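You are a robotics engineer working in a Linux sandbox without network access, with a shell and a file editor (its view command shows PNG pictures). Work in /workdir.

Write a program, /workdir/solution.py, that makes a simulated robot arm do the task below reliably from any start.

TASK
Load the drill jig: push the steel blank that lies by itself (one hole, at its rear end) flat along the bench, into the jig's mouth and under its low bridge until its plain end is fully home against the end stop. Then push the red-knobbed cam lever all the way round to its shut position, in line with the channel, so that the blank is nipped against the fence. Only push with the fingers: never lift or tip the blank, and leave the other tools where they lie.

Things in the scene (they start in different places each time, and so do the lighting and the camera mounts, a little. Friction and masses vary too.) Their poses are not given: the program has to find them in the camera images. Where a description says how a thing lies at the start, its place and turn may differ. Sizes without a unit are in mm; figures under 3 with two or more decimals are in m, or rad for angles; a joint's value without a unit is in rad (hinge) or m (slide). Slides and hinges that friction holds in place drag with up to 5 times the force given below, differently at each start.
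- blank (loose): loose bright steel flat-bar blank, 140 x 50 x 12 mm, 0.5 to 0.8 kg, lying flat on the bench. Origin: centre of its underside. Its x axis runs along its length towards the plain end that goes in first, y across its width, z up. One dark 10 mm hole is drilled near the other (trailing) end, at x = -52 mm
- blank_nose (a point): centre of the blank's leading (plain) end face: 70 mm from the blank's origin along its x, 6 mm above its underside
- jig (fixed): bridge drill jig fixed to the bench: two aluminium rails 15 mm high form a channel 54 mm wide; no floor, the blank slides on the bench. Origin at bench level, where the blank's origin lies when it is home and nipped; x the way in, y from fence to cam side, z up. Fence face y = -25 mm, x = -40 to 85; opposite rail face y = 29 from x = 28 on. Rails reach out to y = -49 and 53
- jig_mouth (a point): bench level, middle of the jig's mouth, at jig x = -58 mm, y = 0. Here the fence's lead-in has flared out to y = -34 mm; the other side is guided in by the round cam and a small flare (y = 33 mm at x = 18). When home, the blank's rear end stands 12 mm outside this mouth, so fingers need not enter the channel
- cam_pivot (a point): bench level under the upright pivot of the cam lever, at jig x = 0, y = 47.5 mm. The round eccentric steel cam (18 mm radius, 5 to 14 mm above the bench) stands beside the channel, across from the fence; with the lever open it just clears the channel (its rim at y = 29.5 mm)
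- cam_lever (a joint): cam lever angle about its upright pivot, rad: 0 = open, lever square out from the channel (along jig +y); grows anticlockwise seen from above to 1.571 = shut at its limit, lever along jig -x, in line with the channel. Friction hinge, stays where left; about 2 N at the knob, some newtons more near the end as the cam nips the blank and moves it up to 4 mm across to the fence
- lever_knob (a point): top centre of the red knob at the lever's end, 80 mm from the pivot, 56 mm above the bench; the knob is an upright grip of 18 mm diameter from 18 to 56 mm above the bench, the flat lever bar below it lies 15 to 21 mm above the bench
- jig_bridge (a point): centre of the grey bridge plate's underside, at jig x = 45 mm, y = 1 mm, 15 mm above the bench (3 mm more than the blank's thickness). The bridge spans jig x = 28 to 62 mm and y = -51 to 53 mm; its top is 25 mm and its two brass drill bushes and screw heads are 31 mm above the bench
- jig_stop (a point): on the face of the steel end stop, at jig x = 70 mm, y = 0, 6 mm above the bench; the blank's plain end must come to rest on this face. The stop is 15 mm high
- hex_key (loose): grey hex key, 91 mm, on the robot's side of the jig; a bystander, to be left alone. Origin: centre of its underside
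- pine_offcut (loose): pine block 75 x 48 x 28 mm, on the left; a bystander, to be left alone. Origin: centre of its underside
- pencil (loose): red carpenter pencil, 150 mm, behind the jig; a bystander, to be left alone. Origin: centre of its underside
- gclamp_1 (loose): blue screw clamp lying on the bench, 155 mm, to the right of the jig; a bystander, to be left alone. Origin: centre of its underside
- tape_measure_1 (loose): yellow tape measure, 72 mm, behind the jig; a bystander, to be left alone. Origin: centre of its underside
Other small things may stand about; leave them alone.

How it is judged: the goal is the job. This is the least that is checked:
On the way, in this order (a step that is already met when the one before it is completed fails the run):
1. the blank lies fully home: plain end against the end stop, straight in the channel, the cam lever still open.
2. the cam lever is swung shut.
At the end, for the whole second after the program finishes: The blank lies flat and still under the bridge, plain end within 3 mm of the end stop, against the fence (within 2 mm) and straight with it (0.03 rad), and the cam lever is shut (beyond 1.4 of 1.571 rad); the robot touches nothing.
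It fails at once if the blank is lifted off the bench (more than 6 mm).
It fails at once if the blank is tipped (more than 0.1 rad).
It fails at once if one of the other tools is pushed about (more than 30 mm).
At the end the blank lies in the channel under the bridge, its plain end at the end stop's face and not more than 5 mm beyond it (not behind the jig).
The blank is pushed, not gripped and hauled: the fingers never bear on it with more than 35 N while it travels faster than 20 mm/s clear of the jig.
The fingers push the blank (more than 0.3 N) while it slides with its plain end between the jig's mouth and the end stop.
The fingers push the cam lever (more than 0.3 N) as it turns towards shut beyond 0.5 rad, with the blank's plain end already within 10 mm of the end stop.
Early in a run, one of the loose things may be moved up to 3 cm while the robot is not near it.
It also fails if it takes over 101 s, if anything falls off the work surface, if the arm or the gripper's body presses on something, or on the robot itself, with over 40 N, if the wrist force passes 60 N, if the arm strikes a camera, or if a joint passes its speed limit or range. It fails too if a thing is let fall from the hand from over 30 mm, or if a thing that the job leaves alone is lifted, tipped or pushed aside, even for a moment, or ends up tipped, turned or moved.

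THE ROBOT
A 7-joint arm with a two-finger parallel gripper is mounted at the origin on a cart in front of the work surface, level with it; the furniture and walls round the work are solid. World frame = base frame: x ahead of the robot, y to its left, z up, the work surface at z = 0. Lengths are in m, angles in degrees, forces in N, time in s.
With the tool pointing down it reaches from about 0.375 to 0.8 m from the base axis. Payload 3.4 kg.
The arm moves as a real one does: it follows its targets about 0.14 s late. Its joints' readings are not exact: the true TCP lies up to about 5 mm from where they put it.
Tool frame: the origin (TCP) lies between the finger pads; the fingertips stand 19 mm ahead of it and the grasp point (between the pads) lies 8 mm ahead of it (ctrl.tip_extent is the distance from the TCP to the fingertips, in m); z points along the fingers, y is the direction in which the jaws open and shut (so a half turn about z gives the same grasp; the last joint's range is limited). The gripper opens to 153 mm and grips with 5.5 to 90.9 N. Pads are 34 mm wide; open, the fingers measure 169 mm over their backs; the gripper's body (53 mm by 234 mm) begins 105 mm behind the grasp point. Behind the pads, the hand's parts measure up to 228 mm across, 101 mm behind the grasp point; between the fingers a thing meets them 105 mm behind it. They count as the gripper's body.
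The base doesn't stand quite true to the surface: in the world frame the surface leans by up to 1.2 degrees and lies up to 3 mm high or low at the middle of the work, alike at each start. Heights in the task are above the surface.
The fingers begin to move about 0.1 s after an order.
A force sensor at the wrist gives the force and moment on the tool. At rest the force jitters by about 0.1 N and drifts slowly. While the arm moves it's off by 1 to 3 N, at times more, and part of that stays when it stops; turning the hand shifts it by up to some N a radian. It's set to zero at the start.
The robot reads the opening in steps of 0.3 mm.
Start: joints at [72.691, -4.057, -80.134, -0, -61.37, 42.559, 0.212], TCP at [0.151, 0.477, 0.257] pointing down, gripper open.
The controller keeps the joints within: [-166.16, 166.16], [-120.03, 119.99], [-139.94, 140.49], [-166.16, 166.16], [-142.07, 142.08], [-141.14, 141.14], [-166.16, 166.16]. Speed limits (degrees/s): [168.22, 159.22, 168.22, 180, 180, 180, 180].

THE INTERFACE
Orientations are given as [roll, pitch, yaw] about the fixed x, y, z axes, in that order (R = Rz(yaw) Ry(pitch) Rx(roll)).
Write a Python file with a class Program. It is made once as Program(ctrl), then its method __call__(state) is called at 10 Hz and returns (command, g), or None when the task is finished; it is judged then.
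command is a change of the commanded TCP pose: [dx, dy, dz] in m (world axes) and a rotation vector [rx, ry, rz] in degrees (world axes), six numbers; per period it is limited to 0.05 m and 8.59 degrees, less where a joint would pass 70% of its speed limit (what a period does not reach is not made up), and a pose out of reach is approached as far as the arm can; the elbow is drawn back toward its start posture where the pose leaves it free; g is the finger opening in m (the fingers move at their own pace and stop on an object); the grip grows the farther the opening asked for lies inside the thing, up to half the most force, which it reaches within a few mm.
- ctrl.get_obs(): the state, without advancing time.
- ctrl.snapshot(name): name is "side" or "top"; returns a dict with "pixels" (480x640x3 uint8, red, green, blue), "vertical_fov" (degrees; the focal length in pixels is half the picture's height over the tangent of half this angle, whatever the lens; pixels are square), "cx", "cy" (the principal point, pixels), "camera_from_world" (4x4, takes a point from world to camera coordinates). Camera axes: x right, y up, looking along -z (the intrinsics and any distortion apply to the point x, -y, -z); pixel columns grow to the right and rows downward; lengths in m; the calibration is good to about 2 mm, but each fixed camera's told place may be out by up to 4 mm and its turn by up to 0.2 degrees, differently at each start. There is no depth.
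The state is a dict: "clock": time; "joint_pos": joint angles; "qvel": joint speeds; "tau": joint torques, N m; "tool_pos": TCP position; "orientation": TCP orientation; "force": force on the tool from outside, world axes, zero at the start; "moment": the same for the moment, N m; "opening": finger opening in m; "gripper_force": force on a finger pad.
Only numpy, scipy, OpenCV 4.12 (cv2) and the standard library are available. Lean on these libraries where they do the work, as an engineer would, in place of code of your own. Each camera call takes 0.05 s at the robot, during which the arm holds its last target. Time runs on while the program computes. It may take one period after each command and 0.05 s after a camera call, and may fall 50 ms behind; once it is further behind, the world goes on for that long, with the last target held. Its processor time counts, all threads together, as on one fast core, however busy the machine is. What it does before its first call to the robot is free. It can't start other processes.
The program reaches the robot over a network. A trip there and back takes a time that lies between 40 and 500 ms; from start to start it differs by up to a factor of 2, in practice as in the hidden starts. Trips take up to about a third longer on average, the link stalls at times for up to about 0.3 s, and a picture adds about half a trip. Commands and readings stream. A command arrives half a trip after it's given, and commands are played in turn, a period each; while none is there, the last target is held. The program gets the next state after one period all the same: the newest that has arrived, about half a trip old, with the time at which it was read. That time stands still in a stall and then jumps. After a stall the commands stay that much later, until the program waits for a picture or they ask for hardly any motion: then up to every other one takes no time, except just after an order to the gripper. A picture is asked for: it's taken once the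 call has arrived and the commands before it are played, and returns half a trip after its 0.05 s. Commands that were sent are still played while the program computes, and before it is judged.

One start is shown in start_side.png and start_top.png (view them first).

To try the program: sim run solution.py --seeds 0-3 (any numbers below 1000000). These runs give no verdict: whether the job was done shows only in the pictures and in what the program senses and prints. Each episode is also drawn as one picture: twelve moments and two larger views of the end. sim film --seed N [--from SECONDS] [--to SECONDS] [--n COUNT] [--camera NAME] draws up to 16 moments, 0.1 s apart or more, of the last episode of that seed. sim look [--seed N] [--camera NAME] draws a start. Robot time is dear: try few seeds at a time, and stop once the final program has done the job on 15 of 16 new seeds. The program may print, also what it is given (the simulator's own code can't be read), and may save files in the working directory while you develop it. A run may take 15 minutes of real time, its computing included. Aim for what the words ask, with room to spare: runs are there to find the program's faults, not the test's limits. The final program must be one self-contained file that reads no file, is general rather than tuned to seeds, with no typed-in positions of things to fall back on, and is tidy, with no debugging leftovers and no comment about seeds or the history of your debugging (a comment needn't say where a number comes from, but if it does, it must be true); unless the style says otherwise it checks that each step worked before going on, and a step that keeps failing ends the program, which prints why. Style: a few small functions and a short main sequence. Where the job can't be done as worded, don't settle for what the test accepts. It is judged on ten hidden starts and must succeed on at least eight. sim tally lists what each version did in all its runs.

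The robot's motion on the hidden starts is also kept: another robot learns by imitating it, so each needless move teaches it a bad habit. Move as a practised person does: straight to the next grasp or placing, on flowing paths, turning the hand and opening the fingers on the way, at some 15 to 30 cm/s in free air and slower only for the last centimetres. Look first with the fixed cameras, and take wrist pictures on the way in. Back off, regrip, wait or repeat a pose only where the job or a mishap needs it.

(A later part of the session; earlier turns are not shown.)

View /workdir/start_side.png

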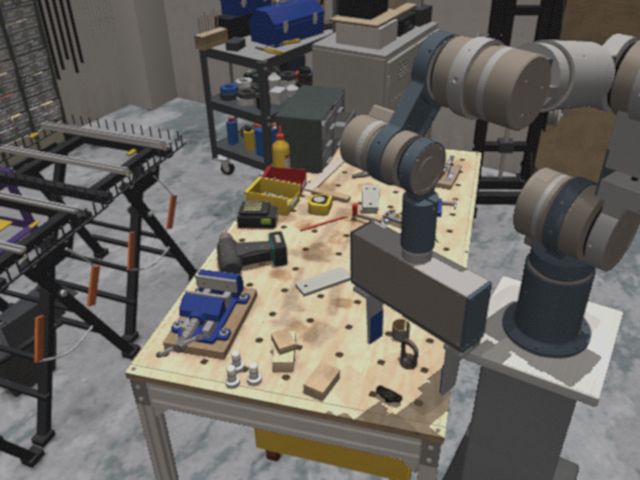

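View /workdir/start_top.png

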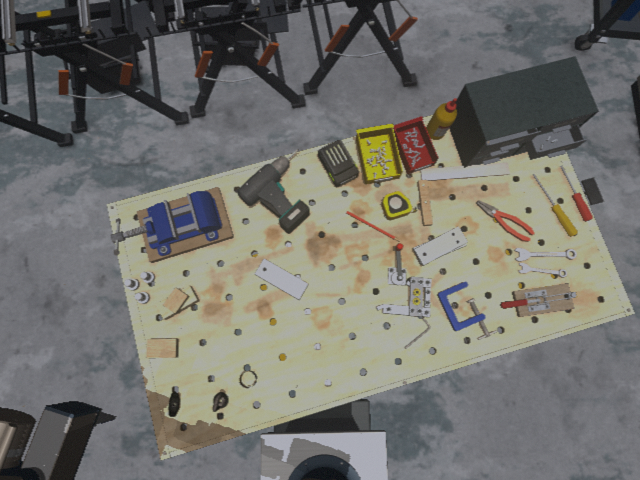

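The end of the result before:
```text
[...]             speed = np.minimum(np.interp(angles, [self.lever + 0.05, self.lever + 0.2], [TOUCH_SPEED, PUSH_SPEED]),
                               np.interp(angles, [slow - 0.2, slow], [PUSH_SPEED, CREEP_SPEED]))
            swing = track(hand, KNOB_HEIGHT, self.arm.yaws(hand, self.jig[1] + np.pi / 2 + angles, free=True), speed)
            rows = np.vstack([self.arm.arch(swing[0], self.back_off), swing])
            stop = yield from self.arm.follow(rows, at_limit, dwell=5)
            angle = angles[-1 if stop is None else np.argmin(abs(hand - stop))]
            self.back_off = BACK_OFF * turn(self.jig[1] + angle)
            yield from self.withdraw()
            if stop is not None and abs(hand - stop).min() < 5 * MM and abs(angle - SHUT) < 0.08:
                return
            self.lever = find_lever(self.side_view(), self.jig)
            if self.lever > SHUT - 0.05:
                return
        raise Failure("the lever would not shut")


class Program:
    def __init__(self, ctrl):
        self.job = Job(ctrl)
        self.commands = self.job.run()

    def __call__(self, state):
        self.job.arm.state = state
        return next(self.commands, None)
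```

```bash
cd /workdir && cat > still.py <<'E'
class Program:
    def __init__(self, ctrl): self.n = 0
    def __call__(self, state):
        self.n += 1
        return None if self.n > 30 else ([0]*6, state["opening"])
E
sim run still.py --seeds 4004 | tail -5; sim tally | tail -2
```

```text
seed 4004: ran (4.38 s)
  peaks (forces smoothed over 0.04 s; joint_speed as a share of its limit): {'wrist_N': 0.04, 'joint_speed': 0.0}
seed 4004 drawn, picture: /workdir/pics/film_93_4004.png
1 run
version 17, solution.py as it stands: 16 runs, on seeds 4000-4015; peak wrist force 39 N, highest fall 0 mm, largest shift of a thing to be left alone 1 mm
version 18, still.py: 1 runs, on seeds 4004; peak wrist force 0 N, highest fall 0 mm, largest shift of a thing to be left alone 0 mm
```

```bash
cd /workdir && for s in 4015 4001 4004; do (cat dev.py; echo "# trace $s") > tr$s.py; sim run tr$s.py --seeds $s > otr$s.txt 2>&1; tail -4 otr$s.txt; done; sim tally | tail -4
```

```bash
cd /workdir && sed -n 315,490p solution.py; ls -t pics | head -30
```

```text
    T 18.075
    END hole off (0.8-0.5j) lever 1.59
seed 4015 drawn, picture: /workdir/pics/film_94_4015.png
1 run
    T 24.2667
    END hole off (0.7-0.4j) lever 1.59
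seed 4001 drawn, picture: /workdir/pics/film_95_4001.png
1 run
    T 16.2083
    END hole off (-0.2+0.5j) lever 1.57
seed 4004 drawn, picture: /workdir/pics/film_96_4004.png
1 run
version 18, still.py: 1 runs, on seeds 4004; peak wrist force 0 N, highest fall 0 mm, largest shift of a thing to be left alone 0 mm
version 19, tr4015.py: 1 runs, on seeds 4015; peak wrist force 33 N, highest fall 0 mm, largest shift of a thing to be left alone 0 mm
version 20, tr4001.py: 1 runs, on seeds 4001; peak wrist force 35 N, highest fall 0 mm, largest shift of a thing to be left alone 0 mm
version 21, tr4004.py: 1 runs, on seeds 4004; peak wrist force 33 N, highest fall 0 mm, largest shift of a thing to be left alone 0 mm
```

```text
    dark = light < surroundings(light) - 0.1
    faint = grey > np.minimum(surroundings(grey), 0) + 0.06
    coloured = (grey > 0.24) | faint & dark | (grey < -0.45) | (red > 0.5)
    unknown = ~grow(fill(place(jig, CHANNEL)) | walls, 8 * MM) & ~on_blank(GRID, blank, 5 * MM)
    things = large_parts(coloured & unknown, 29 * MM)  # the bench's dog holes are smaller

    # A dog hole that touches a thin thing is more likely bare bench than part of the thing.
    blobs = cv2.morphologyEx(np.uint8(things | (grey > 0.13)), cv2.MORPH_OPEN, disc(14 * MM)) > 0
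    holes = things & grow(blobs & ~large_parts(blobs, 29 * MM), 2 * MM)

    # Wooden things have the bench's colour, but sharp and narrow dark flanks.
    narrow = cv2.morphologyEx(light, cv2.MORPH_BLACKHAT, disc(22 * MM)) > 0.25
    sharp = cv2.morphologyEx(light, cv2.MORPH_GRADIENT, disc(6 * MM)) > 0.25
    flanks = narrow & sharp & ~grow(coloured, 6 * MM) & ~grow(~unknown, 10 * MM)
    return Scene(jig, distance_to(walls) + 0.5 * CELL, distance_to(things & ~holes),
                 distance_to(holes | large_parts(flanks, 20 * MM)))


# ---------------------------------------------------------------- planning

# A face is pushed with the edges of both fingers, so that the blank follows the hand without being
# held. way: direction of the push in the blank's frame; depth: of the face from the blank's centre;
# support: how far off the face's middle the line of force may lie.
Face = namedtuple("Face", "way depth opening support")
REAR = Face(1, HALF_LENGTH, 34 * MM, 14 * MM)
NOSE = Face(-1, HALF_LENGTH, 34 * MM, 14 * MM)
FLANKS = [Face(way, HALF_WIDTH, 90 * MM, 38 * MM) for way in (1j, -1j)]
Push = namedtuple("Push", "cost face points angles")
LANDING_GAP = 12 * MM  # the fingers come down this far from a face
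SEATING = 4 * MM  # they push straight on this far before they steer
CREEP, OVERRUN = 6 * MM, 16 * MM  # a hard stop is felt for from this far before to this far beyond its place
FINGER_FRICTION, MIN_REACH = 0.5, 0.345
EXTRA_PUSH_COST = 0.25  # costs are in metres of pushing
LOOK_NOSE_X = -125 * MM, -85 * MM  # the last look at the blank is taken with its plain end in this range
STEPS = np.linspace(0, 1, 25)
BLANK_RIM = outline(HALF_LENGTH, HALF_WIDTH, 9 * MM)[0]


def hand_offset(face, gap=0.0):
    return -face.way * (face.depth + FINGER_EDGE + gap)


def finger_rim(face, gap=0.0):
    rim = outline(FINGER_HALF_WIDTH, face.opening / 2 + FINGER_THICKNESS, 9 * MM)[0]
    return hand_offset(face, gap) + face.way * rim


def strain(face, points, angles):
    """How near each path comes to slipping or pivoting on the fingers (1 = at the limit)."""
    # The blank may bear on the bench at its corners or further in; a path has to suit both.
    feet = np.array([1, 0.85])[:, None, None, None] * (
        HALF_LENGTH * np.array([1, 1, -1, -1]) + HALF_WIDTH * np.array([1j, -1j, 1j, -1j]))
    i = np.linspace(0, len(STEPS) - 2, 7).astype(int)
    travel = np.diff(points)[:, i] * turn(-(angles[:, i] + angles[:, i + 1]) / 2)
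    slide = travel[..., None] + 1j * np.diff(angles)[:, i, None] * feet
    drag = slide / (abs(slide) + 1e-12)
    force, moment = drag.sum(-1) / face.way, (np.conj(feet) * drag).imag.sum(-1)
    need = np.maximum(abs(force.imag) / FINGER_FRICTION, abs(moment + face.depth * force.imag) / face.support)
    return (need / np.maximum(force.real, 1e-6)).max((0, 2))


def crowding(gap, wanted):
    return np.clip(1 - gap / wanted, 0, 1) ** 2


def rank_pushes(scene, face, points, angles, extra):
    """Of the blank's paths (jig frame), those that are stable and clear, cheapest first."""
    load = strain(face, points, angles)
    points, angles, load, extra = (a[load < 1] for a in (points, angles, load, extra))
    if not len(points):
        return []
    world = place(scene.jig, points), scene.jig[1] + angles
    maps = scene.walls, scene.things, scene.doubts
    rims = place(world, BLANK_RIM)
    body = clearance(maps, rims.reshape(len(points), -1))
    fingers = clearance(maps, np.hstack([place((world[0][:, 0], world[1][:, 0]), finger_rim(face, LANDING_GAP)),
                                         place(world, finger_rim(face)).reshape(len(points), -1)]))
    # A blank that starts inside a margin just may not go deeper into it.
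    margins = np.minimum(MM * np.array([[-0.5 if face is REAR else 6], [2]]), clearance(maps[:2], rims[:1, 0]) - MM)
    allowed = ((body[:2] > margins).all(0) & (fingers[:2] > 3 * MM).all(0) & np.isfinite(extra)
               & (abs(place(world, hand_offset(face, LANDING_GAP))).min((1, 2)) > MIN_REACH))
    walls, things, doubts = np.minimum(body, fingers)
    cost = (extra + abs(np.diff(points)).sum(-1) + 0.2 * load ** 3 + 0.1 * crowding(walls, 10 * MM)
            + 0.6 * crowding(things, 22 * MM) + 0.8 * crowding(doubts, 9 * MM))
    return [Push(cost[i], face, points[i], angles[i]) for i in np.argsort(cost) if allowed[i]]


def plan_entry(scene, blank):
    """The best push on the rear end that brings the blank onto the channel's line, or None."""
    nose = place(blank, HALF_LENGTH + SEATING)[0]
    ends = np.linspace(nose.real + 15 * MM, max(nose.real + 30 * MM, -20 * MM), 9)
    crabs = np.radians([-10, -7, -3.5, 0, 3.5, 7, 10])
    end, crab0, crab1 = (a.reshape(-1, 1) for a in np.meshgrid(ends, crabs, crabs))
    end, s = end + 1j * CHANNEL_Y, STEPS
    lead, tail = abs(end - nose) * turn(blank[1] + crab0), abs(end - nose) * turn(crab1)
    # The nose runs on a cubic curve and the blank points along it, but for a small crab angle.
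    path = nose + (end - nose) * s * s * (3 - 2 * s) + lead * s * (1 - s) ** 2 - tail * s * s * (1 - s)
    heading = np.angle(6 * (end - nose) * s * (1 - s) + lead * (1 - s) * (1 - 3 * s) + tail * s * (3 * s - 2))
    angles = heading - crab0 * (1 - s) - crab1 * s
    points = path - HALF_LENGTH * turn(angles)
    # From the curve's end the lane into the jig has to be free.
    lane = np.arange(0, 0.7, CELL)
    rims = (1j * CHANNEL_Y - lane)[:, None] + BLANK_RIM
    gaps = np.minimum.accumulate(clearance([scene.things], place(scene.jig, rims))[0])
    gap = np.interp(-points[:, -1].real, lane, gaps)
    # Turning makes the blank drift, so it should be over by the last look, and all over by the mouth.
    askew = abs(path.imag - CHANNEL_Y) + HALF_LENGTH * abs(angles)
    late = sum(weight * (np.clip(askew - slack, 0, None) * (path.real > x)).max(-1) for x, slack, weight in (
        (LOOK_NOSE_X[0], 0, 1), (LOOK_NOSE_X[1], 12 * MM, 25), (MOUTH_X, 2 * MM, 25)))
    extra = -points[:, -1].real + late + np.where(gap > 0, 0.6 * crowding(gap, 10 * MM), np.inf)
    return next(iter(rank_pushes(scene, REAR, points, angles, extra)), None)


def plan_shifts(scene, blank):
    """Pushes on a flank that leave the blank on or near the channel's line, the most promising first."""
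    x, y, angle = (a.reshape(-1, 1) for a in np.meshgrid(
        blank[0].real + MM * np.r_[-60:61:12, -3], MM * np.array([-50, -25, -10, 0, 10, 25, 50]),
        np.radians([-24, -12, 0, 12, 24])))
    points = blank[0] + (x + 1j * (y + CHANNEL_Y) - blank[0]) * STEPS
    angles = blank[1] + (angle - blank[1]) * STEPS
    runway = MOUTH_X - HALF_LENGTH - x
    extra = (abs(y) + 0.2 * abs(angle) + 0.5 * runway + 4 * np.clip(55 * MM - runway, 0, None)).ravel()
    next_landing = place(scene.jig, place((points[:, -1], angles[:, -1]), finger_rim(REAR, LANDING_GAP)))
    extra += 0.5 * crowding(clearance((scene.things, scene.doubts), next_landing), 20 * MM).sum(0)
    steerable = (runway > 12 * MM) & (abs(y + (HALF_LENGTH + runway / 2) * angle) < 0.4 * runway)
    keep = (steerable | (y == 0) & (angle == 0)).ravel()
    pushes = sum((rank_pushes(scene, face, points[keep], angles[keep], extra[keep]) for face in FLANKS), [])
    return sorted(pushes, key=lambda push: push.cost)[:6]


def plan_retreats(scene, blank):
    """Pushes that make room in front of the jig: back from the plain end, or aside and straighter."""
    points = blank[0] - MM * np.array([[25], [45], [65], [90]]) * STEPS * turn(blank[1])
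    pushes = rank_pushes(scene, NOSE, points, np.full(points.shape, blank[1]), np.zeros(len(points)))
    far, lean, share = (a.reshape(-1, 1) for a in np.meshgrid(MM * np.array([50, 80, 110]), [0, 0.25], [0.3, 0.6, 1]))
    angles = blank[1] * (1 - share * STEPS)
    for face in FLANKS:
        points = blank[0] + far * STEPS * (face.way - lean) * turn(blank[1] * (1 - share / 2))
        extra = 0.1 + 0.5 * abs(angles[:, -1]) + (points[:, -1] - blank[0]).real
        pushes += rank_pushes(scene, face, points, angles, extra)[:2]
    return pushes


def plan(scene, blank, at_hand=None, helpers=(plan_shifts, plan_retreats)):
    """The cheapest chain of pushes that takes the blank (jig frame) into the jig, and its cost.

    Going round to any face but the one at hand costs extra, and much more once the hand has
    given up the rear end for another face, so that it never wavers between the two.
    """
    def price(push):
        return push.cost + EXTRA_PUSH_COST * (push.face is not at_hand) * (1 if at_hand in (None, REAR) else 4)

    entry = plan_entry(scene, blank)
    best = ([entry], price(entry)) if entry else ([], np.inf)
    for depth, helper in enumerate(helpers):
        if best[1] < abs(blank[0]) + (depth + 2.5) * EXTRA_PUSH_COST:
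            break  # a longer chain would hardly be cheaper
        for push in helper(scene, blank):
            rest, cost = plan(scene, (push.points[-1], push.angles[-1]), None, helpers[:depth])
            if price(push) + cost < best[1]:
                best = [push] + rest, price(push) + cost
    return best


def run_home(push):
    """An entry push carried straight on to beyond where the end stop should be."""
    x = np.arange(push.points[-1].real + 2 * MM, OVERRUN, 2 * MM)
    return np.r_[push.points, x + 1j * CHANNEL_Y], np.r_[push.angles, 0 * x]


# ---------------------------------------------------------------- moving

PUSH_HEIGHT, KNOB_HEIGHT, LOOK_HEIGHT, CLEAR_HEIGHT = 4.5 * MM, 34 * MM, 55 * MM, 80 * MM
AIR_SPEED, PUSH_SPEED, CHANNEL_SPEED = 0.28, 0.12, 0.06
TOUCH_SPEED, THROAT_SPEED, CREEP_SPEED = 0.04, 0.025, 0.01
ACCELERATION, PERIOD = 0.6, 0.1
film_96_4004.png
film_95_4001.png
film_94_4015.png
film_93_4004.png
look_56.png
look_55.png
look_54.png
look_53.png
look_52.png
look_51.png
film_92_4015.png
film_92_4014.png
film_92_4013.png
film_92_4012.png
film_92_4011.png
film_92_4010.png
film_92_4009.png
film_92_4008.png
film_84_4007.png
film_84_4005.png
film_84_4004.png
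film_84_4002.png
film_84_4001.png
film_84_4000.png
film_75_122.png
film_76_3007.png
film_74_3002.png
film_73_3002.png
film_71_3007.png
film_72_3000.png
```

```bash
cd /workdir && sim run still.py --seeds 4000-4003 | grep -c ran; sim run still.py --seeds 4005-4015 | grep -c ran; sim tally | tail -5
```

```text
4
11
version 17, solution.py as it stands: 16 runs, on seeds 4000-4015; peak wrist force 39 N, highest fall 0 mm, largest shift of a thing to be left alone 1 mm
version 18, still.py: 16 runs, on seeds 4000-4015; peak wrist force 0 N, highest fall 0 mm, largest shift of a thing to be left alone 0 mm
version 19, tr4015.py: 1 runs, on seeds 4015; peak wrist force 33 N, highest fall 0 mm, largest shift of a thing to be left alone 0 mm
version 20, tr4001.py: 1 runs, on seeds 4001; peak wrist force 35 N, highest fall 0 mm, largest shift of a thing to be left alone 0 mm
version 21, tr4004.py: 1 runs, on seeds 4004; peak wrist force 33 N, highest fall 0 mm, largest shift of a thing to be left alone 0 mm
```

```bash
cd /workdir && ls data | tr '\n' ' '; echo; cat t3.py; cat plot.py; cat devtail.py; ls *.py; ls -t logs | head
```

```text
s0.pkl s1.pkl s2.pkl s3.pkl s4.pkl s5.pkl s6.pkl s7.pkl s8.pkl 
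import sys
exec(open('part1.py').read()+open('part2.py').read()) if len(sys.argv)<2 else exec(open('solution.py').read())
import pickle,time
D=[pickle.load(open(f'data/s{k}.pkl','rb')) for k in range(8)]
from t1 import tops,fmt
ims=[]
for k,d in tops():
    v=View(d);j=find_jig(v);b=find_blank(v);t=time.process_time()
    sc=map_scene(v,j,b);t1=time.process_time();P,c=plan(sc,relative(b,j))
    print(k,fmt(relative(b,j)),[(p.face.way,round(float(strain(p.face,p.points[None],p.angles[None])[0]),2),int(p.points[-1].real*1e3+70)) for p in P],round(c-abs(b[0]-j[0]),2),f'{t1-t:.2f} {time.process_time()-t1:.2f}')
    im=np.dstack([v.read(np.ascontiguousarray(d['pixels'][...,i]),GRID,.005) for i in (2,1,0)])
    im[sc.things<0]=(0,0,255);im[sc.doubts<0]=(255,0,255);im[sc.walls<=0]=(255,128,0)
    def poly(z,c): z=(z-CORNER)/CELL;cv2.polylines(im,[np.int32(np.c_[z.real,z.imag])],True,c)
    for p in P:
        for i in (0,8,16,24):
            w=(place(j,p.points[i])[0],j[1]+p.angles[i]);poly(place(w,MM*np.array([70+25j,70-25j,-70-25j,-70+25j])),(0,110,0) if p.face.way==1 else (200,0,0))
            if i==0: poly(place(w,hand_offset(p.face,LANDING_GAP)+p.face.way*(FINGER_HALF_WIDTH*np.array([1,1,-1,-1])+(p.face.opening/2+.008)*np.array([1j,-1j,-1j,1j]))),(0,0,0))
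    im=np.ascontiguousarray(im[90:470,40:260].transpose(1,0,2)[::-1,::-1]);cv2.putText(im,f'{k} {len(P)}',(5,15),0,.55,(255,255,255),2);ims.append(im)
ims+=[im*0]*4
for n,o in (('a',0),('b',30)): cv2.imwrite(n+'.png',np.vstack([np.hstack(ims[i:i+5]) for i in range(o,o+30,5)]))
import sys,pickle,numpy as np,cv2
from part1 import *
rows=[];pics=[]
for k in sys.argv[1:]:
    log,P,j=pickle.load(open(f'logs/{k}.pkl','rb'))
    t=np.array([l[0]['clock'] for l in log]);F=np.array([l[0]['force'] for l in log]);X=np.array([l[0]['tool_pos'] for l in log])
    f=(F[:,0]+1j*F[:,1])*turn(-j[1]);v=np.r_[0,np.linalg.norm(np.diff(X,axis=0),axis=1)/np.maximum(np.diff(t),.03)]
    im=np.full((330,1800,3),255,np.uint8)
    for y in range(-25,30,5): cv2.line(im,(0,165-y*6),(1800,165-y*6),(220,)*3 if y else (0,0,0))
    for x in range(36): cv2.line(im,(x*55,0),(x*55,330),(220,)*3);cv2.putText(im,str(x),(x*55,325),0,.4,(0,0,0))
    for y,c in ((f.real,(0,0,255)),(f.imag,(0,160,0)),(F[:,2],(255,0,0)),(v*100-25,(0,0,0)),((X[:,2]-.019)*100,(200,0,200))):
        cv2.polylines(im,[np.int32(np.c_[t*55,165-y*6])],False,c)
    rows.append(im);r=[]
    for n,p,st in P:
        if n=='side':
            u,v=View(p).project(np.array([complex(*st['tool_pos'][:2])]),.02)
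            r.append(cv2.resize(cv2.getRectSubPix(p['pixels'][...,::-1].copy(),(150,110),(float(u[0])+15,float(v[0])-10)),None,fx=3,fy=3,interpolation=cv2.INTER_CUBIC))
    r=r[-4:];r+=[np.zeros((330,450,3),np.uint8)]*(4-len(r));rows.append(np.hstack(r))
cv2.imwrite('a.png',np.vstack(rows))


import pickle, time
class Spy:
    def __init__(s,c): s.c=c; s.tip_extent=c.tip_extent; s.pics=[]; s.last=None
    def get_obs(s): return s.c.get_obs()
    def snapshot(s,n):
        p=s.c.snapshot(n); s.pics.append((n,p,s.last)); return p
Real=Program
class Program(Real):
    def __init__(s,c):
        s.spy=Spy(c); Real.__init__(s,s.spy); s.log=[]; s.k=int(time.time()*1000)%10**8; print('LOG',s.k); s.dumped=0; s.start=s.job.arm.row(s.job.arm.target,.28); s.commands=s.all(s.commands)
    def all(s,g):
        yield from g
        a=s.job.arm; print('T',a.state['clock'])
        yield from a.follow(np.vstack([a.row(a.target+[0,0,.1],.28),track(.5+.3j,.25,a.yaw,.28)]))
        v=View(s.spy.snapshot('top')); j=s.job.jig
        try:
            G=(MM*(np.arange(-6,6,.2)[:,None]+1j*np.arange(-6,6,.2))+HOLE).ravel(); w=v.read(cv2.GaussianBlur(v.spots,(0,0),.7),place(j,G).reshape(60,60),.012).ravel(); w=np.clip(w-.6*w.max(),0,None)
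            print('END hole off',np.round(((G*w).sum()/w.sum()-HOLE)*1e3,1),'lever',round(find_lever(v,j),3))
        except Failure as e: print(e)
        s.dump()
    def dump(s): pickle.dump((s.log,s.spy.pics,s.job.jig),open(f'/workdir/logs/{s.k}.pkl','wb'))
    def __call__(s,st):
        s.spy.last=st; r=Real.__call__(s,st); a=s.job.arm; s.log.append((st,a.target.copy(),a.yaw))
        if np.linalg.norm(st['force'])>9 and not s.dumped: s.dumped=1; s.dump()
        return r
dev.py
devtail.py
feat.py
inj1.py
inj2.py
meas.py
part1.py
part2.py
part3.py
plot.py
probe.py
probe2.py
rect.py
solution.py
still.py
t1.py
t10.py
t11.py
t2.py
t3.py
t4.py
t5.py
t6.py
t7.py
t8.py
t9.py
tr4001.py
tr4004.py
tr4015.py
19719161.pkl
19676612.pkl
19641276.pkl
19284053.pkl
19282697.pkl
19282650.pkl
18975888.pkl
18975832.pkl
18975831.pkl
18451178.pkl
```

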